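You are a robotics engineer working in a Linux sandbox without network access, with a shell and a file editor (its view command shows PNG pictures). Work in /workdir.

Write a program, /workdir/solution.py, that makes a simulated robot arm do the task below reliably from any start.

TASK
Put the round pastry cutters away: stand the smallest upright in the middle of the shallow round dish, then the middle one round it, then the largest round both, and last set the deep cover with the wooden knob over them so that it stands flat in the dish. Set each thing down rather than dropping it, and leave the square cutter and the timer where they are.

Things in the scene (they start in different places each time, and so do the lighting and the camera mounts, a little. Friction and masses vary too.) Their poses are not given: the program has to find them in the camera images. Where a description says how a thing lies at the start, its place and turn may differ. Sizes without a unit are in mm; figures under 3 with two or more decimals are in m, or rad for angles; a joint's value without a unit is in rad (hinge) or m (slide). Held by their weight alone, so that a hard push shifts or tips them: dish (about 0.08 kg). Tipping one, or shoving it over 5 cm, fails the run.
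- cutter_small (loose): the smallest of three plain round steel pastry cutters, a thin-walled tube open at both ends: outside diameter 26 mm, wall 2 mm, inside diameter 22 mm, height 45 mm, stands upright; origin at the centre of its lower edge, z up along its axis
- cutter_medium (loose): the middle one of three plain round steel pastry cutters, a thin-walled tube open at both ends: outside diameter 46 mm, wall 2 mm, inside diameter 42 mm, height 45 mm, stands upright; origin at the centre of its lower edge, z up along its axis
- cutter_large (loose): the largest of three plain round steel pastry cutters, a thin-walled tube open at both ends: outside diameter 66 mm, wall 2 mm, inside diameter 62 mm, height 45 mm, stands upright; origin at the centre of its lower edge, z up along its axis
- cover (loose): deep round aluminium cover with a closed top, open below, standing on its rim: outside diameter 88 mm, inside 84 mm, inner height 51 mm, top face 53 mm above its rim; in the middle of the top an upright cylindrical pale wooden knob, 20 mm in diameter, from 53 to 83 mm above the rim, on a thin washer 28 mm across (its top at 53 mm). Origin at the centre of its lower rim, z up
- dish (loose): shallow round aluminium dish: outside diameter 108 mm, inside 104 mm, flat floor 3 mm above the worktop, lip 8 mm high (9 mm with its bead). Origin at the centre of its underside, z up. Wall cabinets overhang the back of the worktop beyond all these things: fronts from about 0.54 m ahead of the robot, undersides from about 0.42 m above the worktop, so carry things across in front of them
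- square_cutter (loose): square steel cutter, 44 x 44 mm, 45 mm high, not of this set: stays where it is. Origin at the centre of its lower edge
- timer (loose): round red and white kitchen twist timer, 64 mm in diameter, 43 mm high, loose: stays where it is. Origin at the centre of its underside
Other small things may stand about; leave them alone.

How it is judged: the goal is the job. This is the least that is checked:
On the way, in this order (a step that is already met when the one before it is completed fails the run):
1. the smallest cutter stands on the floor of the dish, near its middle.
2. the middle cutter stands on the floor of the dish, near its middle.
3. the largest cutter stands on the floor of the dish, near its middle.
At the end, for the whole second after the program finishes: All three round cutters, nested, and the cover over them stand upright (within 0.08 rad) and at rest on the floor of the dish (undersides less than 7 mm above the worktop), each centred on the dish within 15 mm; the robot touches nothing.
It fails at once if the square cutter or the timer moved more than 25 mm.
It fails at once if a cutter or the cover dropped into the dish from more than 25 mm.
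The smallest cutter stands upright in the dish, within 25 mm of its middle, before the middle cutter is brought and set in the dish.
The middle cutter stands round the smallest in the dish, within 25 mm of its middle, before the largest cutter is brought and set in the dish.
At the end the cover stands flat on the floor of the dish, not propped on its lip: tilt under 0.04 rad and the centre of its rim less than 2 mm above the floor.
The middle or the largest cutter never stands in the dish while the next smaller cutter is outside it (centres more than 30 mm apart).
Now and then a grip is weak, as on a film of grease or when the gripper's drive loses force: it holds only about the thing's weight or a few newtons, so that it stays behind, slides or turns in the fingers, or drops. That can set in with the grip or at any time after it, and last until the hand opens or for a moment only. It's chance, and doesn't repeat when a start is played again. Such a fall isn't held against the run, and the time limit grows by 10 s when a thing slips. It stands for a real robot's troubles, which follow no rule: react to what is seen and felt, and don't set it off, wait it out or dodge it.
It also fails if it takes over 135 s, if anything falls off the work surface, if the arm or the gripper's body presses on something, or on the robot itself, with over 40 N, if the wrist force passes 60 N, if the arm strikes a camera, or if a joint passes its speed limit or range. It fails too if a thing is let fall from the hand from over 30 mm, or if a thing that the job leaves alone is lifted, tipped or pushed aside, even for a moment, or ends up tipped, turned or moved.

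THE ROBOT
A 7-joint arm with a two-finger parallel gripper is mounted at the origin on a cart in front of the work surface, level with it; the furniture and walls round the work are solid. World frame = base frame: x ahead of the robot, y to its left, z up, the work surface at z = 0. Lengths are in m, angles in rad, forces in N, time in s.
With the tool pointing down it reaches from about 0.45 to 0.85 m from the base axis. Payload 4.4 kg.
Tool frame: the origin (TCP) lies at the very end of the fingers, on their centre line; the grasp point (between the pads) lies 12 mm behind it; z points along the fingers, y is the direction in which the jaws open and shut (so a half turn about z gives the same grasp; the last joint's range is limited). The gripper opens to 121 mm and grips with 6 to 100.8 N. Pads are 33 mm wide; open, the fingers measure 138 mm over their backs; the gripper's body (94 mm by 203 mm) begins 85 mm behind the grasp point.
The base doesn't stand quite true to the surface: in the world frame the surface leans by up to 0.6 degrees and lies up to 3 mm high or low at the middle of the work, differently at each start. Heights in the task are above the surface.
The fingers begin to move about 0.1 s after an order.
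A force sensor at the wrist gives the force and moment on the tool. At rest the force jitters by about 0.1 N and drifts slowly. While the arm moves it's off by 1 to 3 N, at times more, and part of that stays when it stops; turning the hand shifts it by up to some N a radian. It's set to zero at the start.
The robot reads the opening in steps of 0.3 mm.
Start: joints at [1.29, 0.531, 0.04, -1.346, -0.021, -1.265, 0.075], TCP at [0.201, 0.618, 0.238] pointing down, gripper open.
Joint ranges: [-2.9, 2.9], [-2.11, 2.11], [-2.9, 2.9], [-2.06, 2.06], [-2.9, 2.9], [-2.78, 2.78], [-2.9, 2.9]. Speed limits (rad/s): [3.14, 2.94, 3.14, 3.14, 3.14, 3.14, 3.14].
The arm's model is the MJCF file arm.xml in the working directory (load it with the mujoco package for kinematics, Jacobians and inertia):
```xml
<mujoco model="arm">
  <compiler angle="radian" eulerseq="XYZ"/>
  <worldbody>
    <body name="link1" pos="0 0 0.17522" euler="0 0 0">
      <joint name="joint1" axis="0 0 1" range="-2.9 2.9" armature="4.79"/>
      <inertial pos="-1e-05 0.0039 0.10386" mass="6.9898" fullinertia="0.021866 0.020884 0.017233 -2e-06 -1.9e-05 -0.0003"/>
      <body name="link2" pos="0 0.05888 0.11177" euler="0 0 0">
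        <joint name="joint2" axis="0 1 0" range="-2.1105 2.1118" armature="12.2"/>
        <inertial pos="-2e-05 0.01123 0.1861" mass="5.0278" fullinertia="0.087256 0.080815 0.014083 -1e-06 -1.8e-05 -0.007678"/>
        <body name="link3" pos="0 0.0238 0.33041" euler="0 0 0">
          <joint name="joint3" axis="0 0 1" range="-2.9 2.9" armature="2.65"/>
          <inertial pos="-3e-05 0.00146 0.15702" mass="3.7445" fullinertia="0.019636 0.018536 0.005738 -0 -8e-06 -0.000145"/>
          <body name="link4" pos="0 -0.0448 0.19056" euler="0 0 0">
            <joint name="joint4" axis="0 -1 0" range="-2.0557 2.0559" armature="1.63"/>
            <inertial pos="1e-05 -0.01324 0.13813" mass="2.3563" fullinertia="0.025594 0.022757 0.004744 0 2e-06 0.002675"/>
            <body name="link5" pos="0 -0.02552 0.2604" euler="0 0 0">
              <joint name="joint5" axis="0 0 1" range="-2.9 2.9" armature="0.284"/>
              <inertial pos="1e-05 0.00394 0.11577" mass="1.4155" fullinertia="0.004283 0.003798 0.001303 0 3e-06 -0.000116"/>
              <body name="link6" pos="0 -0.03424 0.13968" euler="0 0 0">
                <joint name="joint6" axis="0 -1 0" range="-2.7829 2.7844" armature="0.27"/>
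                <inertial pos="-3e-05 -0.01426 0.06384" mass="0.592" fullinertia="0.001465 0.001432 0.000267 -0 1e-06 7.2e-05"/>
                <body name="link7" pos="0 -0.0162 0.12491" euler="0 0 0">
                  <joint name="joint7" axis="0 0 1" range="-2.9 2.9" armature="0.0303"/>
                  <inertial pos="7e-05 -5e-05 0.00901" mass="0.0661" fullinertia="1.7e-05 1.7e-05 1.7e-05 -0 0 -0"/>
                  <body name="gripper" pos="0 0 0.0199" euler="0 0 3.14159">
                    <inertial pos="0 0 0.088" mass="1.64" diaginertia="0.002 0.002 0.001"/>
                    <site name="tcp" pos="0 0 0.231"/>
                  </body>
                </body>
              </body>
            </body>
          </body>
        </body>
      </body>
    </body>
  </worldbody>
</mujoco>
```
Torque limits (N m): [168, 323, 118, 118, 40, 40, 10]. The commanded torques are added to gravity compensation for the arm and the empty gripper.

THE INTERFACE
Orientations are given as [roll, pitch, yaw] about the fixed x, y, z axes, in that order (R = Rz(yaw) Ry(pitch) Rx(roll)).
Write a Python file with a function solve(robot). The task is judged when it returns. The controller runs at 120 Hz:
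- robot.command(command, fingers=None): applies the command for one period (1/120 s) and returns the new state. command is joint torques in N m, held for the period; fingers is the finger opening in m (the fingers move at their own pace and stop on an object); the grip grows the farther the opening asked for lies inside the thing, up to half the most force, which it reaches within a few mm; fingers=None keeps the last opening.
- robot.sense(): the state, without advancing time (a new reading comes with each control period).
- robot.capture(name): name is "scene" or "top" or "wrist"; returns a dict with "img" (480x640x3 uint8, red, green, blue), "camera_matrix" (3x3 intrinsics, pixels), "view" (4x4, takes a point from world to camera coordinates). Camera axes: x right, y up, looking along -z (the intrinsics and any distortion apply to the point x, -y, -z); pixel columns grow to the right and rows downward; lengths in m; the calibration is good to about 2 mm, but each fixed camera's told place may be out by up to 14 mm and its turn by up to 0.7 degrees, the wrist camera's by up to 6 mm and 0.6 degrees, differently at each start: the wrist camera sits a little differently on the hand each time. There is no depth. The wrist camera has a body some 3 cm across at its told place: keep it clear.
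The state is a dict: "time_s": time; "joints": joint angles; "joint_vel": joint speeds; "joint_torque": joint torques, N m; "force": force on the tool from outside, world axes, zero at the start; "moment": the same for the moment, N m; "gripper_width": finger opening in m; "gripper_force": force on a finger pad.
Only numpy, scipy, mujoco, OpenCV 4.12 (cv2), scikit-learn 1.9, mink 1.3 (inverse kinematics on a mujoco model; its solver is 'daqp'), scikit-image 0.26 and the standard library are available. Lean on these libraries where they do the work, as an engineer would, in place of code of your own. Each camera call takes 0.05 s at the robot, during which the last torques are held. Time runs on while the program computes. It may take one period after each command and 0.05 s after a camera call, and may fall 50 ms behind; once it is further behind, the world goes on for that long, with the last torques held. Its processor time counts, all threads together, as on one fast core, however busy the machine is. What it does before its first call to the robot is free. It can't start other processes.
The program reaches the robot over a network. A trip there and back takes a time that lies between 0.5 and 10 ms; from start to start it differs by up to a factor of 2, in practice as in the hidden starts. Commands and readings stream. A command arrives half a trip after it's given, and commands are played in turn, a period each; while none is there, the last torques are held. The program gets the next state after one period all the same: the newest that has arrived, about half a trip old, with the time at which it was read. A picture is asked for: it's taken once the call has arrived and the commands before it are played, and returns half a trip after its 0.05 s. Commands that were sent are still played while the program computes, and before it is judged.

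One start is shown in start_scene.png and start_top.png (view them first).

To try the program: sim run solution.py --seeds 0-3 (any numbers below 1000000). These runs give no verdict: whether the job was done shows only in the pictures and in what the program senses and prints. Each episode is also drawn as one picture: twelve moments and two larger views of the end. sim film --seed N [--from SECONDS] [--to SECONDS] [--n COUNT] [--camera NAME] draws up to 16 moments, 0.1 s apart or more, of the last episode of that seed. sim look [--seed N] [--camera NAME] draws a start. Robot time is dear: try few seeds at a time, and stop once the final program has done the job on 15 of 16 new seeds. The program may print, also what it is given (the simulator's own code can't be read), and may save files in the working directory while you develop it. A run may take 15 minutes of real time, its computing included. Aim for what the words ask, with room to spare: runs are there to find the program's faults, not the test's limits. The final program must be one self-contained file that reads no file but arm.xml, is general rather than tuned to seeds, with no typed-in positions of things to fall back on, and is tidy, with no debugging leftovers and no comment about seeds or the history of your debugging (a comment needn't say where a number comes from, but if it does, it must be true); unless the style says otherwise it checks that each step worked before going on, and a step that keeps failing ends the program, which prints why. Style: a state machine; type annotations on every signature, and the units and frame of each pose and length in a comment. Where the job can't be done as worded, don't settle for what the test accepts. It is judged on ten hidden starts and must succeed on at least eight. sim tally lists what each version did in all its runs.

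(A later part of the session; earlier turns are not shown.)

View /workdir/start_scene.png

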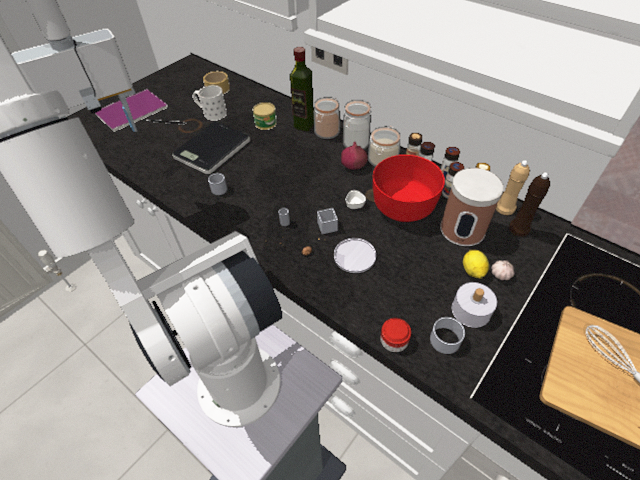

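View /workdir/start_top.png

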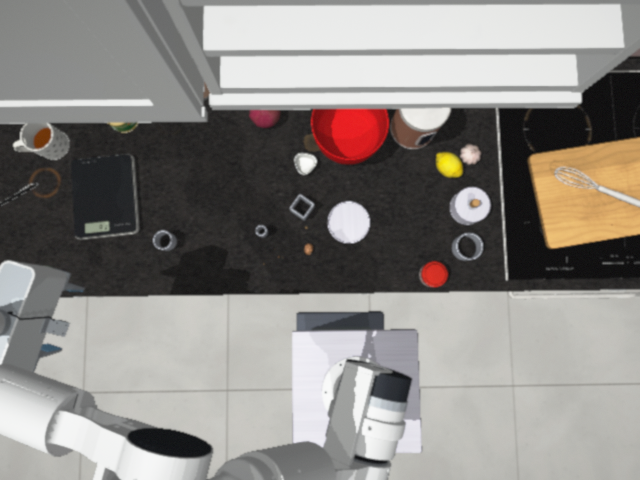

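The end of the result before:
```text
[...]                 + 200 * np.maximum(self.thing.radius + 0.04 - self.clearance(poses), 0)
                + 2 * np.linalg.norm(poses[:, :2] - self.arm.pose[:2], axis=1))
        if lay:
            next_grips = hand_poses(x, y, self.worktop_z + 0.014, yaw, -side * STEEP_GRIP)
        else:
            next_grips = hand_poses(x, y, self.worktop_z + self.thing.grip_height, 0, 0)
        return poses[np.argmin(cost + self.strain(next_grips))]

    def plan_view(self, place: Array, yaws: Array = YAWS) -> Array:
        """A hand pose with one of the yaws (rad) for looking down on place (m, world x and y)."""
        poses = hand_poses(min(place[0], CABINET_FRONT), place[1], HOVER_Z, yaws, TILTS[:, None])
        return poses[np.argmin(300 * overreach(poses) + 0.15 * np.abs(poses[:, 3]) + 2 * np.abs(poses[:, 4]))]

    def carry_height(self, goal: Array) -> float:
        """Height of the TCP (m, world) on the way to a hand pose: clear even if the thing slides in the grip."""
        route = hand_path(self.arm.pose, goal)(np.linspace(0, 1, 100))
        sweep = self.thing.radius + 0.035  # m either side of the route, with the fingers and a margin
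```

```bash
cd /workdir && cat -n solution.py | sed -n 1,520p
```

```bash
cd /workdir && cat -n solution.py | sed -n 520,1000p
```

```text
     1	"""Nest three round pastry cutters in their dish and put the cover over them.
     2	
     3	The top camera finds the things roughly. The wrist camera measures each one by
     4	fitting its known outline to the picture's edges: where it stands, how it sits
     5	in the fingers, and where it ends up. The wrist force sensor ends each descent.
     6	
     7	Lengths are in m, angles in rad, forces in N and times in s. Points and
     8	directions are in the world frame (the robot's base frame) unless a comment
     9	names another.
    10	
    11	A "hand pose" is [x, y, z, yaw, tilt]: the TCP in the world frame (m), the
    12	heading of the tool's x axis, which is the camera's side (rad), and the lean of
    13	the fingertips towards that heading (rad). The jaw axis is always level.
    14	"""
    15	from __future__ import annotations
    16	
    17	from collections import deque
    18	from dataclasses import dataclass
    19	from enum import Enum, auto
    20	from typing import Any, Callable
    21	
    22	import cv2
    23	import mink
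    24	import mujoco
    25	import numpy as np
    26	from scipy.interpolate import CubicSpline
    27	from scipy.ndimage import gaussian_filter1d
    28	from scipy.optimize import differential_evolution
    29	from scipy.spatial import cKDTree
    30	from scipy.spatial.transform import Rotation
    31	
    32	Array = np.ndarray
    33	Search = tuple[float, float, float, float, float]  # along a frame's x, y, z (m); leans towards its x and y (rad)
    34	
    35	PERIOD = 1 / 120  # s
    36	UP = np.array([0.0, 0.0, 1.0])
    37	
    38	
    39	# ----------------------------------------------------------------- the things
    40	
    41	
    42	@dataclass(frozen=True)
    43	class Thing:
    44	    """A round thing. Its own frame has z up along its axis from its underside."""
    45	
    46	    name: str
    47	    tubes: tuple[tuple[float, float, float, float], ...]  # outer radius, bore radius, bottom, top; m, own frame
    48	    grip_width: float = 0.0  # m, between the pads
    49	    grip_height: float = 0.0  # m, of the TCP, own frame
    50	
    51	    @property
    52	    def radius(self) -> float:
    53	        """Outer radius of the body, m."""
    54	        return self.tubes[0][0]
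    55	
    56	    @property
    57	    def height(self) -> float:
    58	        """Height of the body, without a knob, m."""
    59	        return self.tubes[0][3]
    60	
    61	
    62	SMALL = Thing("smallest cutter", ((0.013, 0.011, 0.0, 0.045),), 0.026, 0.016)
    63	MEDIUM = Thing("middle cutter", ((0.023, 0.021, 0.0, 0.045),), 0.046, 0.016)
    64	LARGE = Thing("largest cutter", ((0.033, 0.031, 0.0, 0.045),), 0.066, 0.016)
    65	COVER = Thing("cover", ((0.044, 0.0, 0.0, 0.053),
    66	                        (0.0097, 0.0, 0.053, 0.080),  # the knob, up to where its top is rounded off
    67	                        (0.014, 0.0, 0.053, 0.053)), 0.020, 0.060)
    68	DISH = Thing("dish", ((0.0543, 0.0, 0.0, 0.008),))
    69	ORDER = (SMALL, MEDIUM, LARGE, COVER)
    70	DISH_FLOOR = 0.003  # m above the dish's underside
    71	SLIDE = 0.03  # m: how far a thing can slide down the pads before it leaves them
    72	
    73	
    74	@dataclass(frozen=True)
    75	class Sighting:
    76	    """A thing's pose as fitted to a wrist picture."""
    77	
    78	    origin: Array  # m, world: the centre of its underside
    79	    axis: Array  # unit vector, world
    80	    score: float  # share of its visible outline that lies on edges of the picture
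    81	
    82	    @property
    83	    def lean(self) -> float:
    84	        """Angle between its axis and the vertical, rad."""
    85	        return float(np.arccos(np.clip(self.axis[2], -1, 1)))
    86	
    87	
    88	class Failure(Exception):
    89	    """The job can't go on; the message says why."""
    90	
    91	
    92	# -------------------------------------------------------------------- the arm
    93	
    94	WRIST_TO_TCP = 0.376  # m, from joint 6 along the tool axis
    95	SHOULDER = np.array([0.0, 0.0, 0.287])  # m, world
    96	WRIST_MIN_RADIUS = 0.42  # m from the base axis: the elbow's range ends a little nearer
    97	BODY_MAX_X = 0.605  # m, world: keeps the gripper's body from the tall things under the cabinets
    98	FULL_OPEN = 0.121  # m
    99	CONTACT = 5.5  # N: a rise of the upward force by this much ends a descent
   100	
   101	
   102	def hand_rotation(pose: Array) -> Array:
   103	    """Rotation from the tool frame to the world, for one hand pose or rows of them."""
   104	    return Rotation.from_euler("xyz", pose[..., [4, 4, 3]] * [0, -1, 1] + [np.pi, 0, 0]).as_matrix()
   105	
   106	
   107	def wrist_point(pose: Array) -> Array:
   108	    """Where joint 6 meets the tool axis (m, world), for one hand pose or rows of them."""
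   109	    yaw, tilt = pose[..., 3], pose[..., 4]
   110	    along = np.stack([np.cos(yaw) * np.sin(tilt), np.sin(yaw) * np.sin(tilt), -np.cos(tilt)], axis=-1)
   111	    return pose[..., :3] - WRIST_TO_TCP * along
   112	
   113	
   114	def elbow_swivel(pose: Array) -> Array:
   115	    """Joint 3 (rad) for hand poses: swinging the elbow out lets the wrist come nearer the shoulder."""
   116	    nearness = np.clip((0.58 - np.linalg.norm(wrist_point(pose) - SHOULDER, axis=-1)) / 0.2, 0, 1)
   117	    return -1.05 * nearness**2 * (3 - 2 * nearness)
   118	
   119	
   120	def past_cabinet_limit(wrist: Array) -> Array:
   121	    """How far (m) wrist points (m, world) lie ahead of the line that keeps the wrist's housing off the cabinets."""
   122	    return wrist[..., 0] - np.minimum(0.47, 0.455 + 0.05 * wrist[..., 1])  # on the right its motor swings forward
   123	
   124	
   125	def overreach(pose: Array) -> Array:
   126	    """How far (m) hand poses take the arm beyond the room it has; zero for poses it can take."""
   127	    wrist, yaw, tilt = wrist_point(pose), pose[..., 3], pose[..., 4]
   128	    last_joint = np.arctan2(wrist[..., 1], wrist[..., 0]) + 1.1 * elbow_swivel(pose) - yaw  # rad, roughly
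   129	    outward = np.sin(tilt) * np.cos(last_joint)  # lean the way the forearm points, which straightens the wrist
   130	    body_front = (pose[..., 0] - 0.097 * np.sin(tilt) * np.cos(yaw)
   131	                  + 0.047 * np.abs(np.cos(yaw)) + 0.102 * np.abs(np.sin(yaw)))  # m, world x
   132	    excess = (WRIST_MIN_RADIUS - np.hypot(wrist[..., 0], wrist[..., 1]), past_cabinet_limit(wrist),
   133	              body_front - BODY_MAX_X, 0.2 * (np.abs(last_joint) - 2.3), 0.2 * (outward - 0.33))
   134	    return np.maximum(excess, 0).sum(axis=0)
   135	
   136	
   137	def hand_path(start: Array, goal: Array) -> Callable[[Array], Array]:
   138	    """Hand poses as a function of progress 0..1. The wrist goes straight, but skirts the base where it must."""
   139	    share = np.linspace(0, 1, 41)
   140	    poses = start + np.outer(share, goal - start)
   141	    wrist = wrist_point(poses)[:, :2]
   142	    line = wrist[0] + np.outer(share, wrist[-1] - wrist[0])
   143	    radius = min(WRIST_MIN_RADIUS, *np.linalg.norm(line[[0, -1]], axis=1))
   144	    detour = np.maximum(np.sqrt(np.maximum(radius**2 - line[:, 1] ** 2, 0)) - line[:, 0], 0)
   145	    line[:, 0] += gaussian_filter1d(np.pad(detour, 12, "reflect", reflect_type="odd"), 2.5)[12:-12]
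   146	    poses[:, :2] += line - wrist
   147	    return CubicSpline(share, poses)
   148	
   149	
   150	def ease(phase: Array) -> Array:
   151	    """Minimum-jerk progress 0..1 at a share of a move's duration."""
   152	    return phase**3 * (10 - 15 * phase + 6 * phase**2)
   153	
   154	
   155	class Arm:
   156	    """Torque control of the arm along hand poses, and the gripper."""
   157	
   158	    STIFFNESS, DAMPING, INTEGRAL = 500.0, 36.0, 1500.0  # per unit inertia: 1/s^2, 1/s, 1/s^3
   159	    FRICTION = np.array([1.8, 2.5, 1.4, 1.1, 0.32, 0.38, 0.09])  # N m, about 70 % of that measured
   160	
   161	    def __init__(self, robot: Any) -> None:
   162	        self.model = mujoco.MjModel.from_xml_path("arm.xml")
   163	        self.model.opt.gravity[:] = 0  # the robot compensates for gravity itself
   164	        self.model.opt.disableflags |= mujoco.mjtDisableBit.mjDSBL_LIMIT
   165	        self.data = mujoco.MjData(self.model)
   166	        self.ik = mink.Configuration(self.model)
   167	        self.hand_task = mink.FrameTask("tcp", "site", 1.0, 1.0)
   168	        self.elbow_task = mink.PostureTask(self.model, np.array([0, 0, 0.01, 0, 0, 0, 0]))
   169	        self.limits = [mink.ConfigurationLimit(self.model, min_distance_from_limits=0.025)]
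   170	        self.robot = robot
   171	        self.state = robot.sense()
   172	        self.fingers = FULL_OPEN  # m, the opening asked for
   173	        position, rotation = self.tool()
   174	        self.pose = np.array([*position, np.arctan2(rotation[1, 0], rotation[0, 0]), 0.0])  # hand pose asked for
   175	        self.swivel = float(self.state["joints"][2])  # rad
   176	        self.ik.update(self.state["joints"])
   177	        self.joints = self._solve_ik(self.pose, self.swivel)  # rad
   178	        self.speeds = np.zeros(7)  # rad/s
   179	        self.integral = np.zeros(7)  # rad/s^2
   180	        self.upward = deque([0.0], maxlen=36)  # N, the latest readings of the force along world z
   181	
   182	    def tool(self) -> tuple[Array, Array]:
   183	        """Measured TCP position (m, world) and rotation from the tool frame to the world."""
   184	        self.data.qpos[:] = self.state["joints"]
   185	        mujoco.mj_kinematics(self.model, self.data)
   186	        return self.data.site_xpos[0].copy(), self.data.site_xmat[0].reshape(3, 3).copy()
   187	
   188	    def _solve_ik(self, pose: Array, swivel: float) -> Array:
   189	        """Joint angles (rad), near the last ones solved for, of a hand pose with joint 3 at swivel (rad)."""
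   190	        rotation = mink.SO3.from_matrix(hand_rotation(pose))
   191	        self.hand_task.set_target(mink.SE3.from_rotation_and_translation(rotation, pose[:3]))
   192	        self.elbow_task.set_target(np.array([0, 0, swivel, 0, 0, 0, 0]))
   193	        for _ in range(2):
   194	            step = mink.solve_ik(self.ik, [self.hand_task, self.elbow_task], 1.0, "daqp", 1e-8, limits=self.limits)
   195	            self.ik.integrate_inplace(step, 1.0)
   196	        return self.ik.q.copy()
   197	
   198	    def _track(self, joints: Array) -> None:
   199	        """One period of computed-torque control towards the joint angles (rad)."""
   200	        speeds = (joints - self.joints) / PERIOD
   201	        error = self.joints - self.state["joints"]
   202	        self.integral += self.INTEGRAL * error * PERIOD
   203	        self.data.qpos[:], self.data.qvel[:] = joints, speeds
   204	        self.data.qacc[:] = (np.clip((speeds - self.speeds) / PERIOD, -10, 10) + self.STIFFNESS * error
   205	                             + self.DAMPING * (self.speeds - self.state["joint_vel"]) + self.integral)
   206	        mujoco.mj_inverse(self.model, self.data)
   207	        self.joints, self.speeds = joints, speeds
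   208	        self._send(self.data.qfrc_inverse + self.FRICTION * np.tanh(speeds / 0.02))
   209	
   210	    def _send(self, torques: Array) -> None:
   211	        """Apply the torques (N m) for one period."""
   212	        self.state = self.robot.command(torques, self.fingers)
   213	        self.upward.append(float(self.state["force"][2]))
   214	
   215	    def _go(self, pose: Array, swivel: float) -> None:
   216	        """One period towards a hand pose with joint 3 at swivel (rad)."""
   217	        self.pose, self.swivel = pose, swivel
   218	        self._track(self._solve_ik(pose, swivel))
   219	
   220	    def _duration(self, path: Callable[[Array], Array], speed: float) -> float:
   221	        """Time (s) for a path with the TCP at up to speed (m/s), gentle accelerations and the joints at half speed."""
   222	        steps = 30
   223	        poses = path(ease(np.linspace(0, 1, steps + 1)))
   224	        strides = np.linalg.norm(np.diff(poses[:, :3], axis=0), axis=1)
   225	        joints = np.array([self._solve_ik(pose, elbow_swivel(pose)) for pose in poses])
   226	        self.ik.update(self.joints)
   227	        if joints[:, 5].max() > -0.03:
   228	            raise Failure("the way there leads through the wrist's singularity")
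   229	        turns = np.abs(np.diff(joints, axis=0))
   230	        return max(0.4, steps * strides.max() / speed, np.sqrt(7.2 * strides.sum()),
   231	                   steps * turns.max() / 1.6, np.sqrt(turns.sum(axis=0).max()))
   232	
   233	    def hold(self, seconds: float) -> None:
   234	        """Stay at the hand pose."""
   235	        for _ in range(round(seconds / PERIOD)):
   236	            self._track(self.joints)
   237	
   238	    def move(self, goal: Array, speed: float = 0.45, abort: Callable[[], bool] | None = None) -> bool:
   239	        """Go smoothly to a hand pose at up to speed (m/s). Brakes and returns False if abort() turns true."""
   240	        start, path = self.pose, hand_path(self.pose, goal)
   241	        duration = self._duration(path, speed)
   242	        swivel_error = self.swivel - elbow_swivel(start)
   243	        phase, rate, braking = 0.0, 1.0, False
   244	        while phase < 1 and rate > 0:
   245	            phase = min(1.0, phase + rate * PERIOD / duration)
   246	            progress = ease(phase)
   247	            pose = path(progress)
   248	            self._go(pose, elbow_swivel(pose) + (1 - progress) * swivel_error)
   249	            braking = braking or (abort is not None and abort())
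   250	            rate -= braking * PERIOD / 0.18
   251	        return not braking
   252	
   253	    def move_to_height(self, z: float, speed: float = 0.45, abort: Callable[[], bool] | None = None) -> bool:
   254	        """Move the TCP straight up or down to z (m, world)."""
   255	        return self.move(np.array([*self.pose[:2], z, *self.pose[3:]]), speed, abort)
   256	
   257	    def descend(self, slow_z: float, end_z: float, abort: Callable[[], bool] | None = None) -> bool:
   258	        """Lower the TCP to end_z, creeping below slow_z (m, world). True if it met something first."""
   259	        speed = 0.0  # m/s
   260	        while self.pose[2] > end_z and not (abort is not None and abort()):
   261	            allowed = min(0.05, np.sqrt(0.012**2 + 0.4 * max(0.0, self.pose[2] - slow_z)))
   262	            speed = min(allowed, speed + 0.2 * PERIOD)
   263	            pose = self.pose - np.array([0, 0, speed * PERIOD, 0, 0])
   264	            self._go(pose, elbow_swivel(pose))
   265	            history = list(self.upward)
   266	            if np.mean(history[-2:]) - np.median(history[:-6]) > CONTACT:
   267	                self.hold(0.1)
   268	                return True
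   269	        self.hold(0.1)
   270	        return False
   271	
   272	    def set_fingers(self, opening: float) -> None:
   273	        """Ask for an opening (m) and wait until the fingers have got there or stopped."""
< truncated lines 274-317 >
...17	    def find(self, thing: Thing) -> Array:
   318	        """Likeliest place (m, world x and y) of the upright thing: where a circle of its size stands out all round."""
   319	        light = np.log(self._plan_view(thing.height).min(axis=2).astype(np.float32) + 20)
   320	
   321	        def around(radius: float) -> Array:
   322	            """For each cell, the brightness at 24 points of a circle of the radius (m) about it."""
   323	            steps = radius / self.CELL * np.exp(1j * np.arange(24) * np.pi / 12)
   324	            return np.array([cv2.warpAffine(light, np.array([[1, 0, s.real], [0, 1, s.imag]]), light.shape[::-1],
   325	                                            borderMode=cv2.BORDER_REPLICATE) for s in steps])
   326	
   327	        if thing.tubes[0][1]:
   328	            contrast = around(thing.radius - 0.001) - (around(thing.radius - 0.007) + around(thing.radius + 0.005)) / 2
   329	        else:
   330	            contrast = around(thing.radius - 0.005) - around(thing.radius + 0.005)
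   331	        low, high = np.transpose(self.SEARCHED)
   332	        inside = ((self.grid > low) & (self.grid < high)).all(axis=2)
   333	        score = (contrast.mean(axis=0) - 1.5 * contrast.std(axis=0))[inside]
   334	        if score.max() < 0.11:
   335	            raise Failure(f"the top camera shows no {thing.name} standing on the worktop")
   336	        return self.grid[inside][score.argmax()]
   337	
   338	    def occupied(self) -> Array:
   339	        """Points (m, world x and y) where something other than the dark worktop shows."""
   340	        light = self._plan_view(0.03).max(axis=2)
   341	        return self.grid[(light > 1.5 * np.median(light) + 10) & (self.grid[..., 0] > self.SEARCHED[0][0] + 0.02)]
   342	
   343	
   344	class CloseUp:
   345	    """A wrist picture, prepared for fitting the outlines of things to its edges."""
   346	
   347	    DIRECTIONS = 16  # bins of the direction in which an edge gets brighter
   348	    WINDOW = np.s_[90:372, 160:490]  # the part of the picture that shows what is under the hand
   349	    FINE = (0.0016, 0.0016, 0.004, 0.08, 0.08)  # m, m, m, rad, rad: the usual steps of a search
   350	
   351	    def __init__(self, shot: dict[str, Array], tool: tuple[Array, Array], opening: float, offset: Array) -> None:
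   352	        """tool is as from Arm.tool; opening is the fingers' (m); offset corrects the camera's place (m, tool frame)."""
   353	        self.tcp, self.tool_rotation = tool
   354	        self.opening = opening
   355	        self.intrinsics = shot["camera_matrix"].copy()
   356	        self.intrinsics[:2, 2] -= self.WINDOW[1].start, self.WINDOW[0].start
   357	        self.to_camera = np.diag([1.0, -1.0, -1.0]) @ shot["view"][:3, :3]
   358	        self.eye = np.linalg.inv(shot["view"])[:3, 3] + self.tool_rotation @ offset  # m, world
   359	        image = cv2.GaussianBlur(shot["img"][self.WINDOW].astype(np.float32), (0, 0), 0.8)
   360	        worktop = np.percentile(shot["img"][:340], 45)  # grey level
   361	        burnt_out = cv2.erode(image.mean(axis=2), np.ones((3, 3))) > 248
   362	        self.edge_distance = self._edge_distances(image.mean(axis=2), worktop, burnt_out)
   363	        red, green, blue = np.moveaxis(image, 2, 0)
   364	        wood = (red - blue > np.minimum(0.2 * red + 8, 45)) & (green > 0.55 * red) & (green > blue)
   365	        pale_wood = (red - blue > 15) & (red > 200)  # as it looks in glare
   366	        self.beside_wood = cv2.dilate(np.uint8(wood), np.ones((7, 7))) > 0
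   367	        self.may_be_knob = (cv2.dilate(np.uint8(wood | pale_wood), np.ones((31, 31))) > 0) | burnt_out
   368	
   369	    def _edge_distances(self, grey: Array, worktop: float, burnt_out: Array) -> Array:
   370	        """Distances (pixels) to the nearest edge but the worktop's grain: one picture per direction, stacked."""
   371	        dx, dy = cv2.Sobel(grey, -1, 1, 0) / 8, cv2.Sobel(grey, -1, 0, 1) / 8  # grey levels per pixel
   372	        edges = cv2.Canny((64 * dx).astype(np.int16), (64 * dy).astype(np.int16), 80, 130, L2gradient=True) > 0
   373	        edges &= (cv2.dilate(grey, np.ones((3, 3))) > 1.4 * worktop) | (np.hypot(dx, dy) > 7)
   374	        direction = np.arctan2(dy[edges], dx[edges])
   375	        distances = []
   376	        for middle in np.arange(self.DIRECTIONS) * 2 * np.pi / self.DIRECTIONS:
   377	            free = np.ones(grey.shape, np.uint8)
   378	            free[edges] = np.cos(direction - middle) < np.cos(0.4)
   379	            distances.append(cv2.distanceTransform(free, cv2.DIST_L2, 3))
   380	        most = np.where(burnt_out, 1.8, 99).astype(np.float32)  # pure white can't show an edge: a near miss
   381	        return np.vstack(np.minimum(distances, most))
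   382	
   383	    def _outline(self, thing: Thing, origins: Array, axes: Array, count: int) -> tuple[Array, Array, Array]:
   384	        """Outline samples for rows of poses: points and arcs (m, world), and whether the thing itself shows them."""
   385	        eye = self.eye - origins
   386	        eye_z = np.sum(eye * axes, axis=1, keepdims=True)  # m, own frame, whose x points to the camera's side
   387	        side = eye - eye_z * axes
   388	        eye_x = np.linalg.norm(side, axis=1, keepdims=True) + 1e-9
   389	        frames = np.stack([side / eye_x, np.cross(axes, side / eye_x), axes], axis=1)
   390	        angle = (np.arange(count) + 0.5) * 2 * np.pi / count
   391	        cos, sin, zero = np.cos(angle), np.sin(angle), np.zeros(count)
   392	        points, arcs, shown = [], [], []
   393	        for outer, bore, bottom, top in thing.tubes:
   394	            for z, other, face_shows in ((top, bottom, eye_z > top), (bottom, top, eye_z < bottom)):
   395	                for radius in (outer, bore) if bore else (outer,):
   396	                    if radius == outer:
   397	                        shows = eye_x * cos > radius
   398	                    else:
   399	                        share = (other - z) / (eye_z - z)  # of the sight line, where it passes the other end
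   400	                        off_axis = np.hypot(radius * cos * (1 - share) + eye_x * share, radius * sin * (1 - share))
   401	                        shows = (share > 0) & (share < 1) & (off_axis < bore)
   402	                    points.append(np.stack([radius * cos, radius * sin, zero + z], axis=1) @ frames)
   403	                    arcs.append(np.stack([-sin, cos, zero], axis=1) * 2 * np.pi * radius / count @ frames)
   404	                    shown.append(shows | face_shows)
   405	            heights = np.linspace(bottom, top, count // 4 + 1)[1::2]  # m, own frame: samples of the wall's two sides
   406	            grazing = np.arccos(np.minimum(outer / eye_x, 1))
   407	            for sign in (-1, 1):
   408	                wall = np.broadcast_arrays(outer * np.cos(grazing), sign * outer * np.sin(grazing), heights)
   409	                points.append(np.stack(wall, axis=-1) @ frames)
   410	                arcs.append(np.tile((top - bottom) / len(heights) * UP, (len(heights), 1)) @ frames)
   411	                shown.append(np.repeat(eye_x > outer, len(heights), axis=1))
   412	        return origins[:, None] + np.hstack(points), np.hstack(arcs), np.hstack(shown)
   413	
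   414	    def _behind_hand(self, points: Array) -> Array:
   415	        """Whether the fingers or the gripper's body hide points (m, world)."""
   416	        eye = (self.eye - self.tcp) @ self.tool_rotation  # m, tool frame
   417	        local = (points - self.tcp) @ self.tool_rotation
   418	        at_tips = eye + (local - eye) * (eye[2] / (eye[2] - local[..., 2:]))  # sight lines at the fingertips' plane
   419	        back, out = 0.019 - at_tips[..., 0], np.abs(at_tips[..., 1]) - self.opening / 2
   420	        beyond_pad = np.abs(local[..., 1]) > self.opening / 2 + 0.002
   421	        return (back > 0.053) | (beyond_pad & (back > 0) & (out > -0.001) & (out < 0.010 + 0.8 * back))
   422	
   423	    def _match(self, thing: Thing, origins: Array, axes: Array, count: int, blur: float) -> Array:
   424	        """For rows of poses, the share of the visible outline within about blur (pixels) of an edge."""
   425	        points, arcs, shown = self._outline(thing, origins, axes, count)
   426	        matrix = (self.intrinsics @ self.to_camera).T
   427	        seen, along = (points - self.eye) @ matrix, arcs @ matrix
   428	        pixel = seen[..., :2] / seen[..., 2:]
   429	        tangent = (along[..., :2] - pixel * along[..., 2:]) / seen[..., 2:]
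   430	        rows, columns = self.beside_wood.shape
   431	        u, v = np.clip(pixel[..., 0], 0, columns - 1), np.clip(pixel[..., 1], 0, rows - 1)
   432	        in_view = (u == pixel[..., 0]) & (v == pixel[..., 1]) & ~self._behind_hand(points)
   433	        inward = np.rint(np.arctan2(-tangent[..., 0], tangent[..., 1]) * self.DIRECTIONS / (2 * np.pi))
   434	        turns = (0,) if thing is DISH else (0, self.DIRECTIONS // 2)  # the dish always outshines the worktop
   435	        distance = np.min([cv2.remap(self.edge_distance, np.float32(u),
   436	                                     np.float32(v + (inward + turn) % self.DIRECTIONS * rows), cv2.INTER_LINEAR)
   437	                           for turn in turns], axis=0)
   438	        length = np.hypot(tangent[..., 0], tangent[..., 1]) * shown  # pixels
   439	        matched = length * in_view * np.exp(-0.5 * (distance / blur) ** 2)
   440	        if thing is COVER:  # only the knob's colour tells it from the open nest, and the knob from a cutter
   441	            knob = (origins + 0.072 * axes - self.eye) @ matrix  # 0.072 m up its axis
   442	            column, row = np.clip(knob[:, :2] / knob[:, 2:], 0, [columns - 1, rows - 1]).astype(int).T
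   443	            matched *= np.where(self.may_be_knob[row, column], 1.0, 0.4)[:, None]
   444	        else:
   445	            matched *= ~self.beside_wood[v.astype(int), u.astype(int)]
   446	        due = np.maximum((length * in_view).sum(axis=1), 0.75 * length.sum(axis=1))  # a pose gains nothing by hiding
   447	        return matched.sum(axis=1) / (due + 10)
   448	
   449	    def fit(self, thing: Thing, origin: Array, span: Search, frame: Array = LEVEL, steps: Search = FINE) -> Sighting:
   450	        """Best pose of the thing near origin (m, world) with its axis near the z of frame, a rotation to the world.
   451	
   452	        A grid of the steps covers span either way about the thing's middle; its best poses are then refined.
   453	        """
   454	        middle = origin + thing.height / 2 * frame[:, 2]
   455	
   456	        def poses(shifts: Array) -> tuple[Array, Array]:
   457	            """Origins (m, world) and axes for rows of shifts within span."""
   458	            axes = Rotation.from_euler("xy", shifts[:, [4, 3]] * [-1, 1]).apply(UP) @ frame.T
   459	            return middle + shifts[:, :3] @ frame.T - thing.height / 2 * axes, axes
   460	
   461	        coarseness = steps[0] / self.FINE[0]
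   462	        ticks = [np.arange(-(reach // step), reach // step + 1) * step for reach, step in zip(span, steps)]
   463	        grid = np.stack(np.meshgrid(*ticks), axis=-1).reshape(-1, 5)
   464	        rough = np.concatenate([self._match(thing, *poses(part), 16, 2.0 * coarseness)
   465	                                for part in np.array_split(grid, len(grid) // 400 + 1)])
   466	        rng = np.random.default_rng(0)
   467	        starts = np.resize(grid[np.argsort(-rough)[:12]], (48, 5))
   468	        starts[12:] += rng.uniform(-0.6, 0.6, (36, 5)) * steps
   469	        best = differential_evolution(lambda shifts: -self._match(thing, *poses(shifts.T), 40, 1.2),
   470	                                      [(-reach, reach) for reach in span], init=starts, tol=0.002, polish=False,
   471	                                      maxiter=round(20 * coarseness**2), mutation=(0.3, 0.8), recombination=0.9,
   472	                                      vectorized=True, updating="deferred", rng=rng)
   473	        origins, axes = poses(best.x[None])
   474	        return Sighting(origins[0], axes[0], -float(best.fun))
   475	
   476	    def locate(self, thing: Thing, place: Array, reach: float) -> Sighting:
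   477	        """Best pose within reach (m) of a place on the worktop (m, world): level, or else lying, propped or perched."""
   478	        level = self.fit(thing, place, (reach, reach, 0.0105, 0, 0))
   479	        if level.score > SURE:
   480	            return level
   481	        best = self.fit(thing, level.origin, (0.007, 0.007, 0.0125, 0.33, 0.33))
   482	        if thing is not COVER:
   483	            lying = self.fit(thing, place + [-thing.height / 2, 0, thing.radius + 0.002],
   484	                             (reach, 0.008, reach, 1.7, 0.15), ON_ITS_SIDE, (0.003, 0.009, 0.003, 0.16, 0.16))
   485	            best = lying if lying.score > max(SURE - 0.03, best.score) else best  # straight edges are easily mistaken
   486	        if best.score < SURE:
   487	            perched = self.fit(thing, place + 0.028 * UP, (reach, reach, 0.03, 0.65, 0.65),
   488	                               steps=(0.0042, 0.0042, 0.0104, 0.21, 0.21))
   489	            best = perched if perched.score > best.score else best
   490	        return best if best.score > max(level.score + 0.12, FOUND + 0.07) else level
   491	
   492	
   493	# --------------------------------------------------------------------- the job
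   494	
   495	HOVER_Z = 0.115  # m, world: height of the TCP for looking and for travelling empty
   496	VIEW_OPENING = 0.1  # m: keeps the fingers out of the wrist camera's way
   497	CABINET_FRONT = 0.54  # m, world x: what stands behind this line may be tall
   498	CENTRED = 0.0055  # m: the farthest from the dish's middle that a thing is left
   499	SEATED = 0.008  # m: a thing that stops higher than this above the dish's floor has met something else
   500	FIRM = 20.0  # N on a pad: less than this is a weak grip
   501	MAX_TRIES = 8  # per thing
   502	YAWS = np.arange(-2.0, 2.01, 0.1)  # rad, the headings tried
   503	TILTS = np.arange(-0.3, 0.41, 0.025)  # rad, the tilts tried in ordinary work
   504	STEEP_GRIP, STEEP_SET = 0.65, 0.8  # rad: tilts, to opposite sides, for taking up a lying cutter and standing it
   505	BODY_UNDERSIDE = np.array([[x, y, z] for x in (-0.047, 0.047) for y in np.linspace(-0.1, 0.1, 7)
   506	                           for z in (-0.097, -0.14)])  # m, tool frame: points of the gripper's body
   507	
   508	
   509	class State(Enum):
   510	    """The steps of the job; Job has a method of the same name for each but the last."""
   511	
   512	    SURVEY = auto()
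   513	    CALIBRATE = auto()
   514	    APPROACH = auto()
   515	    GRASP = auto()
   516	    LIFT = auto()
   517	    CARRY = auto()
   518	    LOWER = auto()
   519	    RELEASE = auto()
   520	    INSPECT = auto()
```

```text
   520	    INSPECT = auto()
   521	    SET_ASIDE = auto()
   522	    SEARCH = auto()
   523	    DONE = auto()
   524	
   525	
   526	def hand_poses(x: Array, y: Array, z: Array, yaw: Array, tilt: Array) -> Array:
   527	    """Rows of hand poses from their parts, which broadcast against each other."""
   528	    return np.stack(np.broadcast_arrays(x, y, z, yaw, tilt), axis=-1).reshape(-1, 5)
   529	
   530	
   531	def tool_points(poses: Array, points: Array) -> Array:
   532	    """Where points (m, tool frame) are at each of the hand poses (m, world), as [pose, point, 3]."""
   533	    return poses[:, None, :3] + points @ np.swapaxes(hand_rotation(poses), 1, 2)
   534	
   535	
   536	class Job:
   537	    """The state machine. Each state's method does one step, checks it and names the next state."""
   538	
   539	    def __init__(self, robot: Any) -> None:
   540	        self.arm = Arm(robot)
   541	        self.park = self.arm.pose  # hand pose out of the top camera's way
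   542	        self.camera_offset = np.zeros(3)  # m, tool frame: the wrist camera's true place less its told one
   543	        self.top_offset = np.zeros(2)  # m, world x and y: to be added to places seen from the top camera
   544	        self.origin: dict[Thing, Array] = {}  # m, world: where each thing last stood
   545	        self.axis = dict.fromkeys(ORDER, UP)  # world: and where its top pointed
   546	        self.clutter = np.zeros((0, 2))  # m, world x and y: points covered by everything else
   547	        self.nested = 0  # how many of ORDER are in place
   548	        self.tries = dict.fromkeys(ORDER, 0)
   549	        self.held_origin = np.zeros(3)  # m, tool frame: origin of the thing in the hand
   550	        self.held_tilt = 0.0  # rad: the hand's tilt at which that thing is upright
   551	        self.jams = 0  # descents with this grip that ended above the dish's floor
   552	
   553	    def run(self) -> None:
   554	        """Step through the states until the job is done."""
   555	        state = State.SURVEY
   556	        while state is not State.DONE:
   557	            state = getattr(self, state.name.lower())()
   558	
   559	    @property
   560	    def thing(self) -> Thing:
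   561	        """The thing to be put away next."""
   562	        return ORDER[self.nested]
   563	
   564	    @property
   565	    def lying(self) -> bool:
   566	        """Whether that thing was last seen on its side."""
   567	        return self.axis[self.thing][2] < 0.4
   568	
   569	    @property
   570	    def middle(self) -> Array:
   571	        """The middle of that thing's body, m, world."""
   572	        return self.origin[self.thing] + self.thing.height / 2 * self.axis[self.thing]
   573	
   574	    @property
   575	    def worktop_z(self) -> float:
   576	        """Height of the worktop under the dish, m, world."""
   577	        return float(self.origin[DISH][2])
   578	
   579	    @property
   580	    def floor(self) -> Array:
   581	        """The middle of the dish's floor, m, world."""
   582	        return self.origin[DISH] + DISH_FLOOR * UP
   583	
   584	    def say(self, text: str) -> None:
   585	        """Print a line of progress."""
   586	        print(f"{self.arm.state['time_s']:6.1f} s  {text}")
   587	
   588	    # -- sensing
   589	
   590	    def look(self) -> CloseUp:
   591	        """A wrist picture from where the hand is."""
   592	        shot = self.arm.capture("wrist")
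   593	        return CloseUp(shot, self.arm.tool(), self.arm.state["gripper_width"], self.camera_offset)
   594	
   595	    def track_dish(self, picture: CloseUp) -> bool:
   596	        """Update the dish's place in x and y, if the picture shows enough of it."""
   597	        seen = picture.fit(DISH, self.origin[DISH], (0.03, 0.03, 0.001, 0, 0))
   598	        if seen.score > FOUND:
   599	            self.origin[DISH] = np.array([*seen.origin[:2], self.worktop_z])
   600	        return seen.score > FOUND
   601	
   602	    def note(self, seen: Sighting) -> None:
   603	        """Record where the thing is."""
   604	        thing, origin, axis = self.thing, seen.origin, seen.axis
   605	        in_dish = np.linalg.norm((origin - self.floor)[:2]) < DISH.radius - thing.radius
   606	        if in_dish and seen.lean < 0.03 and origin[2] < self.floor[2] + 0.012:
   607	            origin = np.array([*origin[:2], self.floor[2]])  # glare in the dish spoils the height that is seen
   608	        elif axis[2] < 0.4:  # its ends look alike; one that topples does so top first, the way it was going
   609	            top_way = self.axis[thing] if self.lying else self.floor - self.origin[thing]
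   610	            if axis @ top_way < 0:
   611	                origin, axis = origin + thing.height * axis, -axis
   612	        self.origin[thing], self.axis[thing] = origin, axis
   613	
   614	    def spot(self, place: Array, reach: float) -> bool:
   615	        """Look for the thing within reach (m) of a place (m, world x and y) under the hand, and record it."""
   616	        seen = self.look().locate(self.thing, np.array([*place, self.worktop_z]), reach)
   617	        if seen.score > FOUND:
   618	            self.note(seen)
   619	        return seen.score > FOUND
   620	
   621	    def lost(self) -> bool:
   622	        """Whether the fingers have closed past the thing that they should hold."""
   623	        return self.arm.state["gripper_width"] < self.thing.grip_width - 0.005
   624	
   625	    def weak(self) -> bool:
   626	        """Whether the pads press too lightly, or on nothing."""
   627	        return self.arm.state["gripper_force"] < FIRM
   628	
   629	    def slip_alarm(self) -> Callable[[], bool]:
   630	        """The test that stops a move with the thing in hand: the grip weakening, or giving way if already weak."""
   631	        return self.lost if self.weak() else self.weak
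   632	
   633	    def check_hold(self, picture: CloseUp) -> bool:
   634	        """Measure how the thing sits in the fingers. False if it isn't seen there."""
   635	        if self.lost():
   636	            return False
   637	        tcp, rotation = picture.tcp, picture.tool_rotation
   638	        frame = rotation @ hand_rotation(np.array([0, 0, 0, 0, self.held_tilt])).T  # z: the thing's axis
   639	        expected = tcp + rotation @ self.held_origin
   640	        seen = picture.fit(self.thing, expected, (0.0035, 0.0035, 0.0041, 0.05, 0), frame)
   641	        if seen.score < SURE or np.linalg.norm(seen.origin - expected) > 0.004:
   642	            moved = picture.fit(self.thing, expected - 0.012 * UP, (0.015, 0.002, 0.021, 0.65, 0), frame)
   643	            seen = moved if moved.score > seen.score + 0.04 else seen
   644	        if seen.score < FOUND - 0.1:
   645	            return False
   646	        axis = seen.axis @ rotation
   647	        self.held_origin = (seen.origin - tcp) @ rotation * [1, 0, 1]  # the jaws centre it in y
   648	        self.held_tilt = float(np.arctan2(axis[0], -axis[2]))
   649	        return True
   650	
   651	    def hang(self, tilt: float) -> float:
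   652	        """How far (m) the lowest point of the thing in the hand is below the TCP at a tilt (rad)."""
   653	        origin_z = (hand_rotation(np.array([0, 0, 0, 0, tilt])) @ self.held_origin)[2]
   654	        lean = self.held_tilt - tilt
   655	        return self.thing.radius * abs(np.sin(lean)) - min(0.0, self.thing.height * np.cos(lean)) - origin_z
   656	
   657	    def bottom_z(self) -> float:
   658	        """Height of the lowest point of the thing in the hand, m, world."""
   659	        return self.arm.tool()[0][2] - self.hang(self.arm.pose[4])
   660	
   661	    # -- planning
   662	
   663	    def clearance(self, points: Array, above: float = 0.0) -> Array:
   664	        """Level distance (m) from points (m, world) to any other thing taller than above (m over the worktop)."""
   665	        heights = np.where(self.clutter[:, 0] > CABINET_FRONT, 0.09, 0.05)  # m, generously
   666	        gaps = cKDTree(self.clutter[heights > above]).query(points[..., :2], distance_upper_bound=0.2)[0]
   667	        for other, origin in self.origin.items():
   668	            for radius, _, _, top in other.tubes:
   669	                if other is not self.thing and top + DISH_FLOOR > above:
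   670	                    gaps = np.minimum(gaps, np.linalg.norm(points[..., :2] - origin[:2], axis=-1) - radius)
   671	        return gaps
   672	
   673	    def strain(self, poses: Array) -> Array:
   674	        """Cost of hand poses: for going beyond the arm's room, and for bringing the gripper's body down on things."""
   675	        cost = 300 * overreach(poses)
   676	        body = tool_points(poses, BODY_UNDERSIDE)
   677	        for height in (0.04, 0.052, 0.08):  # m over the worktop
   678	            low = body[..., 2] < self.worktop_z + height + 0.012
   679	            intrusion = np.zeros(low.shape)
   680	            intrusion[low] = np.maximum(0.025 - self.clearance(body[low], height), 0)
   681	            cost += 300 * intrusion.max(axis=1)
   682	        return cost
   683	
   684	    def crowding(self, poses: Array) -> Array:
   685	        """Cost of hand poses for bringing the open fingers near other things."""
   686	        back = self.thing.grip_width / 2 + 0.02  # m, from the TCP to the back of an open finger
   687	        fingers = tool_points(poses, np.array([[x, y, -0.015] for x in (-0.017, 0, 0.017) for y in (-back, back)]))
   688	        return 100 * np.maximum(0.015 - self.clearance(fingers, 0.02).min(axis=1), 0)
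   689	
   690	    def tilt_to_upright(self, poses: Array) -> tuple[Array, Array]:
   691	        """For grips at hand poses: the tilt that then holds the thing upright, and its lean across the jaws (rad)."""
   692	        axis = self.axis[self.thing]
   693	        level = complex(*axis[:2]) * np.exp(-1j * poses[..., 3])
   694	        return poses[..., 4] + np.arctan2(level.real, axis[2]), np.abs(np.arcsin(level.imag))
   695	
   696	    def plan_grasp(self) -> Array:
   697	        """The hand pose that grips the thing with room to spare, at a tilt that suits the next step too."""
   698	        thing = self.thing
   699	        if self.lying:
   700	            poses = hand_poses(*self.middle, YAWS, np.array([*TILTS, -STEEP_GRIP, STEEP_GRIP])[:, None])
   701	            upright, askew = self.tilt_to_upright(poses)
   702	            pad_corner = 0.0165 * np.abs(np.sin(poses[:, 4]))  # m below the TCP
   703	            poses[:, 2] += np.maximum(0.004 + pad_corner - thing.radius, -0.012)
   704	            cost = np.where(np.abs(upright) < STEEP_SET + 0.2, -3.0, 2 * np.abs(poses[:, 4]))
   705	        else:
   706	            poses = hand_poses(*(self.origin[thing] + thing.grip_height * self.axis[thing]), YAWS, TILTS[:, None])
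   707	            upright, askew = self.tilt_to_upright(poses)
   708	            poses[:, 2] += 0.012 * np.abs(upright)  # a tilted pad's corner hangs lower
   709	            at_dish = hand_poses(*(self.floor + thing.grip_height * UP), YAWS, TILTS[:, None])
   710	            per_tilt = (100 * overreach(at_dish) + 0.15 * np.abs(at_dish[:, 3])).reshape(len(TILTS), -1).min(axis=1)
   711	            cost = np.interp(upright, TILTS, per_tilt) + 2 * np.abs(upright) + 3 * np.maximum(-upright, 0)
   712	        if thing is not COVER:
   713	            cost += self.crowding(poses)
   714	        cost += (60 if self.lying else 10) * np.maximum(askew - 0.05, 0)  # the jaws can't turn a lying cutter far
   715	        return poses[np.argmin(cost + self.strain(poses) + 0.15 * np.abs(poses[:, 3]))]
   716	
   717	    def plan_nesting(self) -> Array | None:
   718	        """The hand pose that stands the thing upright in the dish, or None if this grip doesn't allow it."""
   719	        aim = self.floor
   720	        if self.nested:  # share the play between the dish and the cutter to go round
   721	            aim = aim + 0.4 * (self.origin[ORDER[self.nested - 1]] - aim) * [1, 1, 0]
   722	        poses = hand_poses(0, 0, 0, YAWS, np.clip(self.held_tilt, TILTS[0], TILTS[-1]))
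   723	        poses[:, :3] = aim - tool_points(poses, self.held_origin[None])[:, 0]
   724	        cost = np.maximum(self.strain(poses) - 2, 0) + 0.15 * np.abs(YAWS - self.arm.pose[3]) + 0.05 * np.abs(YAWS)
   725	        best = poses[cost.argmin()]
   726	        return best if overreach(best) < 0.012 and abs(best[4] - self.held_tilt) < 0.03 else None
   727	
   728	    def plan_aside(self) -> Array:
   729	        """The hand pose that stands the thing on free worktop, or lays it where a steep grip can take it."""
   730	        side = np.sign(self.held_tilt)
   731	        lay = abs(self.held_tilt) > STEEP_SET + 0.25
   732	        tilt = np.clip(self.held_tilt - lay * side * np.pi / 2, -STEEP_SET, STEEP_SET)
   733	        x, y, yaw = np.meshgrid(np.arange(0.34, 0.5, 0.025), np.arange(-0.3, 0.5, 0.025), YAWS[::2])
   734	        poses = hand_poses(x, y, self.worktop_z + self.hang(tilt), yaw, tilt)
   735	        cost = (self.strain(poses) + self.crowding(poses) + 0.3 * np.abs(poses[:, 3] - self.arm.pose[3])
   736	                + 200 * np.maximum(self.thing.radius + 0.04 - self.clearance(poses), 0)
   737	                + 2 * np.linalg.norm(poses[:, :2] - self.arm.pose[:2], axis=1))
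   738	        if lay:
   739	            next_grips = hand_poses(x, y, self.worktop_z + 0.014, yaw, -side * STEEP_GRIP)
   740	        else:
   741	            next_grips = hand_poses(x, y, self.worktop_z + self.thing.grip_height, 0, 0)
   742	        return poses[np.argmin(cost + self.strain(next_grips))]
   743	
   744	    def plan_view(self, place: Array, yaws: Array = YAWS) -> Array:
   745	        """A hand pose with one of the yaws (rad) for looking down on place (m, world x and y)."""
   746	        poses = hand_poses(min(place[0], CABINET_FRONT), place[1], HOVER_Z, yaws, TILTS[:, None])
   747	        return poses[np.argmin(300 * overreach(poses) + 0.15 * np.abs(poses[:, 3]) + 2 * np.abs(poses[:, 4]))]
   748	
   749	    def carry_height(self, goal: Array) -> float:
   750	        """Height of the TCP (m, world) on the way to a hand pose: clear even if the thing slides in the grip."""
   751	        route = hand_path(self.arm.pose, goal)(np.linspace(0, 1, 100))
   752	        sweep = self.thing.radius + 0.035  # m either side of the route, with the fingers and a margin
   753	        clears = next(height for height in (0.012, 0.05, 0.057, 0.09) if self.clearance(route, height).min() > sweep)
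   754	        hang = max(self.hang(tilt) for tilt in route[::11, 4])
   755	        return max(self.worktop_z + clears + SLIDE + hang, self.arm.pose[2])
   756	
   757	    # -- moves shared by states
   758	
   759	    def hover(self, pose: Array) -> None:
   760	        """Travel empty to a hand pose, or as near as is safe, the fingers opened out of the camera's way."""
   761	        z = max(HOVER_Z, pose[2])
   762	        if self.arm.pose[2] < z - 0.001:
   763	            self.arm.move_to_height(z)
   764	        self.arm.fingers = VIEW_OPENING
   765	        self.arm.move(np.array([min(pose[0], CABINET_FRONT), pose[1], z, *pose[3:]]))
   766	        self.arm.set_fingers(VIEW_OPENING)
   767	
   768	    def carry_to(self, goal: Array) -> bool:
   769	        """Carry the thing up and over to above a hand pose, stopping if the grip weakens. False if it is lost."""
   770	        arm = self.arm
   771	        for _ in range(MAX_TRIES):
   772	            z, alarm = self.carry_height(goal), self.slip_alarm()
   773	            if arm.move_to_height(z, 0.2, alarm) and arm.move(np.array([*goal[:2], z, *goal[3:]]), 0.25, alarm):
   774	                return not self.lost()
   775	            self.say(f"the grip on the {self.thing.name} weakened on the way")
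   776	            self.check_hold(self.look())
   777	            if self.lost():
   778	                return False
   779	        raise Failure(f"the grip on the {self.thing.name} keeps weakening")
   780	
   781	    def lower_onto(self, z: float, doubt: float) -> bool:
   782	        """Lower the thing until it bears on a surface within doubt (m) of height z (m, world). True on contact."""
   783	        contact_z = z + self.hang(self.arm.pose[4])
   784	        return self.arm.descend(contact_z + 0.4 * doubt, contact_z - doubt, self.lost)
   785	
   786	    def let_go(self) -> None:
   787	        """Open the fingers a little and rise clear."""
   788	        self.arm.set_fingers(self.thing.grip_width + 0.014)
   789	        self.arm.move_to_height(max(HOVER_Z, self.arm.pose[2] + 0.035))
   790	
   791	    def recheck_nest(self) -> State:
   792	        """Have the cutter that was put in last inspected again, as something may have knocked it."""
   793	        if not self.nested:
   794	            return State.APPROACH
   795	        self.nested -= 1
   796	        self.hover(self.plan_view(self.floor))
   797	        return State.INSPECT
   798	
   799	    # -- states
   800	
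   801	    def survey(self) -> State:
   802	        """Find every thing roughly in the top picture."""
   803	        overview = Overview(self.arm.capture("top"))
   804	        self.clutter = overview.occupied()
   805	        for thing in (*ORDER, DISH):
   806	            place = overview.find(thing)
   807	            self.origin[thing] = np.array([*place, 0.0])
   808	            self.clutter = self.clutter[np.linalg.norm(self.clutter - place, axis=1) > thing.radius + 0.018]
   809	        return State.CALIBRATE
   810	
   811	    def calibrate(self) -> State:
   812	        """Look at the dish from two headings: the difference tells where the wrist camera really sits."""
   813	        rough, rows, origins = self.origin[DISH], [], []
   814	        for yaw in (0.8, -0.7):
   815	            self.hover(self.plan_view(rough, np.array([yaw])))
   816	            picture = self.look()
   817	            seen = picture.fit(DISH, rough, (0.04, 0.04, 0.0125, 0, 0))
   818	            if seen.score < FOUND:
   819	                raise Failure("the wrist camera doesn't show the dish where the top camera did")
   820	            rows.append(np.hstack([np.eye(2), -picture.tool_rotation[:2, :2]]))
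   821	            origins.append(seen.origin)
   822	        *place, along, across = np.linalg.solve(np.vstack(rows), np.ravel(np.array(origins)[:, :2]))
   823	        self.camera_offset = np.array([along, across, 0.0])
   824	        if np.linalg.norm(self.camera_offset) > 0.015:
   825	            raise Failure("the two views of the dish disagree")
   826	        self.top_offset = place - rough[:2]
   827	        self.clutter += self.top_offset
   828	        z = np.mean(origins, axis=0)[2] + picture.tool_rotation[2] @ self.camera_offset
   829	        self.origin = {thing: np.array([*(origin[:2] + self.top_offset), z]) for thing, origin in self.origin.items()}
   830	        return State.APPROACH
   831	
   832	    def approach(self) -> State:
   833	        """Hover over the thing and measure where it is."""
   834	        self.tries[self.thing] += 1
   835	        if self.tries[self.thing] > MAX_TRIES:
   836	            raise Failure(f"the {self.thing.name} isn't in place after {MAX_TRIES} tries")
   837	        self.hover(self.plan_view(self.middle) if self.lying else self.plan_grasp() + [0, 0, 0.04, 0, 0])
   838	        return State.GRASP if self.spot(self.middle[:2], 0.028) else State.SEARCH
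   839	
   840	    def grasp(self) -> State:
   841	        """Bring the fingers down on either side of the thing and close them."""
   842	        arm, thing = self.arm, self.thing
   843	        grip = self.plan_grasp()
   844	        upright, askew = self.tilt_to_upright(grip)
   845	        if overreach(grip) > 0.025 or askew > 0.6:
   846	            raise Failure(f"the {thing.name} can't be reached as it lies")
   847	        arm.fingers = thing.grip_width + 0.018 + 0.05 * askew
   848	        arm.move(np.array([*grip[:2], max(HOVER_Z - 0.005, grip[2] + 0.04), *grip[3:]]))
   849	        arm.move_to_height(grip[2] + 0.035 + thing.radius * np.linalg.norm(self.axis[thing][:2]))
   850	        if arm.descend(grip[2] + (0.008 if self.lying else 0.002), grip[2]):
   851	            if arm.pose[2] > grip[2] + 0.012:
   852	                self.say(f"the fingers met something on the way down to the {thing.name}")
   853	                arm.move_to_height(max(HOVER_Z, arm.pose[2] + 0.02))
   854	                return State.APPROACH
   855	            arm.move_to_height(arm.pose[2] + 0.002)
   856	        arm.set_fingers(thing.grip_width - 0.012)
   857	        if abs(arm.state["gripper_width"] - thing.grip_width) > 0.004 or self.weak():
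   858	            self.say(f"the fingers didn't close firmly on the {thing.name}")
   859	            self.let_go()
   860	            return State.APPROACH
   861	        tcp, rotation = arm.tool()
   862	        self.held_origin = (self.origin[thing] - tcp) @ rotation * [1, 0, 1]
   863	        self.held_tilt, self.jams = float(upright), 0
   864	        return State.LIFT
   865	
   866	    def lift(self) -> State:
   867	        """Raise the thing a little and see that it comes along; if not, put it back and grip it afresh."""
   868	        arm, grip_z, stood_z, tilt = self.arm, self.arm.pose[2], self.bottom_z(), self.held_tilt
   869	        arm.move_to_height(grip_z + 0.012, 0.04)
   870	        if (self.check_hold(self.look()) and not self.weak()
   871	                and self.bottom_z() > stood_z + 0.006 and abs(self.held_tilt - tilt) < 0.15):
   872	            self.axis[self.thing] = UP
   873	            return State.CARRY
   874	        self.say(f"the grip on the {self.thing.name} failed as it was lifted")
   875	        arm.descend(grip_z + 0.012, grip_z, self.lost)
   876	        self.let_go()
   877	        return State.APPROACH
   878	
   879	    def carry(self) -> State:
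   880	        """Take the thing to above the dish."""
   881	        goal = self.plan_nesting()
   882	        if goal is None:
   883	            return State.SET_ASIDE
   884	        return State.LOWER if self.carry_to(goal) else State.SEARCH
   885	
   886	    def lower(self) -> State:
   887	        """Line the thing up as it now sits in the fingers and lower it until it bears on the dish's floor."""
   888	        arm, thing = self.arm, self.thing
   889	        picture = self.look()
   890	        if not self.check_hold(picture):
   891	            return State.SEARCH if self.lost() else State.SET_ASIDE
   892	        if thing is not COVER:
   893	            self.track_dish(picture)
   894	        goal = self.plan_nesting()
   895	        if goal is None or self.jams > 1:
   896	            return State.SET_ASIDE
   897	        goal[2] += 0.012 + (LARGE.height if self.nested else DISH.height)  # just clear of what it could meet
   898	        if np.abs(goal[3:] - arm.pose[3:]).max() > 0.05 or np.abs(goal[:2] - arm.pose[:2]).max() > 0.006:
   899	            arm.move(np.array([*goal[:2], max(arm.pose[2], goal[2] + 0.012), *goal[3:]]), 0.1, self.lost)
   900	        if not arm.move(goal, 0.15, self.slip_alarm()):
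   901	            self.say(f"the grip on the {thing.name} weakened over the dish")
   902	            return State.LOWER
   903	        if not self.lower_onto(self.floor[2], 0.01) or self.bottom_z() > self.floor[2] + SEATED:
   904	            self.check_hold(self.look())
   905	        if self.lost():
   906	            return State.SEARCH
   907	        if self.bottom_z() < self.floor[2] + SEATED:
   908	            return State.RELEASE
   909	        self.say(f"the {thing.name} stopped above the dish's floor")
   910	        self.jams += 1
   911	        return State.LOWER if arm.move_to_height(goal[2] + 0.015, 0.1, self.lost) else State.SEARCH
   912	
   913	    def release(self) -> State:
   914	        """Let go of the thing in the dish."""
   915	        self.let_go()
   916	        self.arm.set_fingers(VIEW_OPENING)
   917	        return State.INSPECT
   918	
   919	    def inspect(self) -> State:
   920	        """See that the thing stands upright on the floor of the dish, in its middle."""
   921	        thing, picture = self.thing, self.look()
   922	        if thing is not COVER and not self.track_dish(picture):  # the cover hides most of the dish
   923	            raise Failure("the dish has been pushed out of place")
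   924	        seen = picture.fit(thing, self.floor, (0.015, 0.015, 0.0045, 0, 0))
   925	        if thing is COVER:  # only the cover is wide enough to stand near the middle and still be propped on the lip
   926	            seen = picture.fit(thing, seen.origin, (0.005, 0.005, 0.0041, 0.1, 0.1))
   927	        if seen.score < FOUND - 0.07:  # the cutters hide some of each other's edges
   928	            return State.SEARCH
   929	        self.note(seen)
   930	        off_centre = np.linalg.norm((seen.origin - self.floor)[:2])
   931	        self.say(f"the {thing.name} stands {1000 * off_centre:.1f} mm from the middle of the dish")
   932	        if off_centre < CENTRED and seen.lean < 0.055:  # rad: on the lip the cover would lean more
   933	            self.nested += 1
   934	        return State.DONE if self.nested == len(ORDER) else State.APPROACH
   935	
   936	    def set_aside(self) -> State:
   937	        """Put the thing down on a free part of the worktop, upright if the grip allows, to grip it afresh."""
   938	        thing = self.thing
   939	        self.say(f"setting the {thing.name} aside to grip it afresh")
   940	        if not self.carry_to(self.plan_aside()):
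   941	            return State.SEARCH
   942	        self.check_hold(self.look())
   943	        self.lower_onto(self.worktop_z, 0.022)
   944	        if self.lost():
   945	            return State.SEARCH
   946	        tcp, rotation = self.arm.tool()
   947	        axis = rotation @ [np.sin(self.held_tilt), 0, -np.cos(self.held_tilt)]
   948	        self.origin[thing], self.axis[thing] = tcp + rotation @ self.held_origin, UP if axis[2] > 0.8 else axis
   949	        self.let_go()
   950	        return self.recheck_nest() if self.jams else State.APPROACH
   951	
   952	    def search(self) -> State:
   953	        """Find a thing that has fallen or strayed: first under the hand, then from the top camera."""
   954	        thing, place = self.thing, self.arm.pose[:2]
   955	        self.say(f"looking for the {thing.name}")
   956	        self.tries[thing] += 1
   957	        self.hover(self.plan_view(place) + [0, 0, 0.03, 0, 0])
   958	        if not self.spot(place, 0.06):
   959	            self.arm.move(self.park)
   960	            strays = Overview(self.arm.capture("top")).occupied() + self.top_offset
   961	            strays = strays[self.clearance(strays) > 0.015]
   962	            crowd = cKDTree(strays).query_ball_point(strays, thing.radius + 0.01, return_length=True)
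   963	            place = strays[crowd.argmax()] if crowd.max(initial=0) > 60 else self.floor[:2]
   964	            self.hover(self.plan_view(place) + [0, 0, 0.03, 0, 0])
   965	            if not self.spot(place, 0.05):
   966	                raise Failure(f"the {thing.name} can't be found")
   967	        from_middle = np.linalg.norm((self.middle - self.floor)[:2])
   968	        level = self.axis[thing][2] > 0.999 and self.origin[thing][2] < self.floor[2] + 0.01
   969	        if level and from_middle < CENTRED and self.tries[thing] <= MAX_TRIES:
   970	            return State.INSPECT
   971	        beside_dish = DISH.radius + thing.radius - 0.01 < from_middle < 0.15
   972	        return self.recheck_nest() if beside_dish else State.APPROACH
   973	
   974	
   975	def solve(robot: Any) -> None:
   976	    """Put the cutters away, or print why that can't be done."""
   977	    cv2.setNumThreads(1)
   978	    job = Job(robot)
   979	    try:
   980	        job.run()
   981	        job.say("done")
   982	    except Failure as reason:
   983	        job.say(f"stopped: {reason}")
   984	    job.arm.hold(0.2)
```

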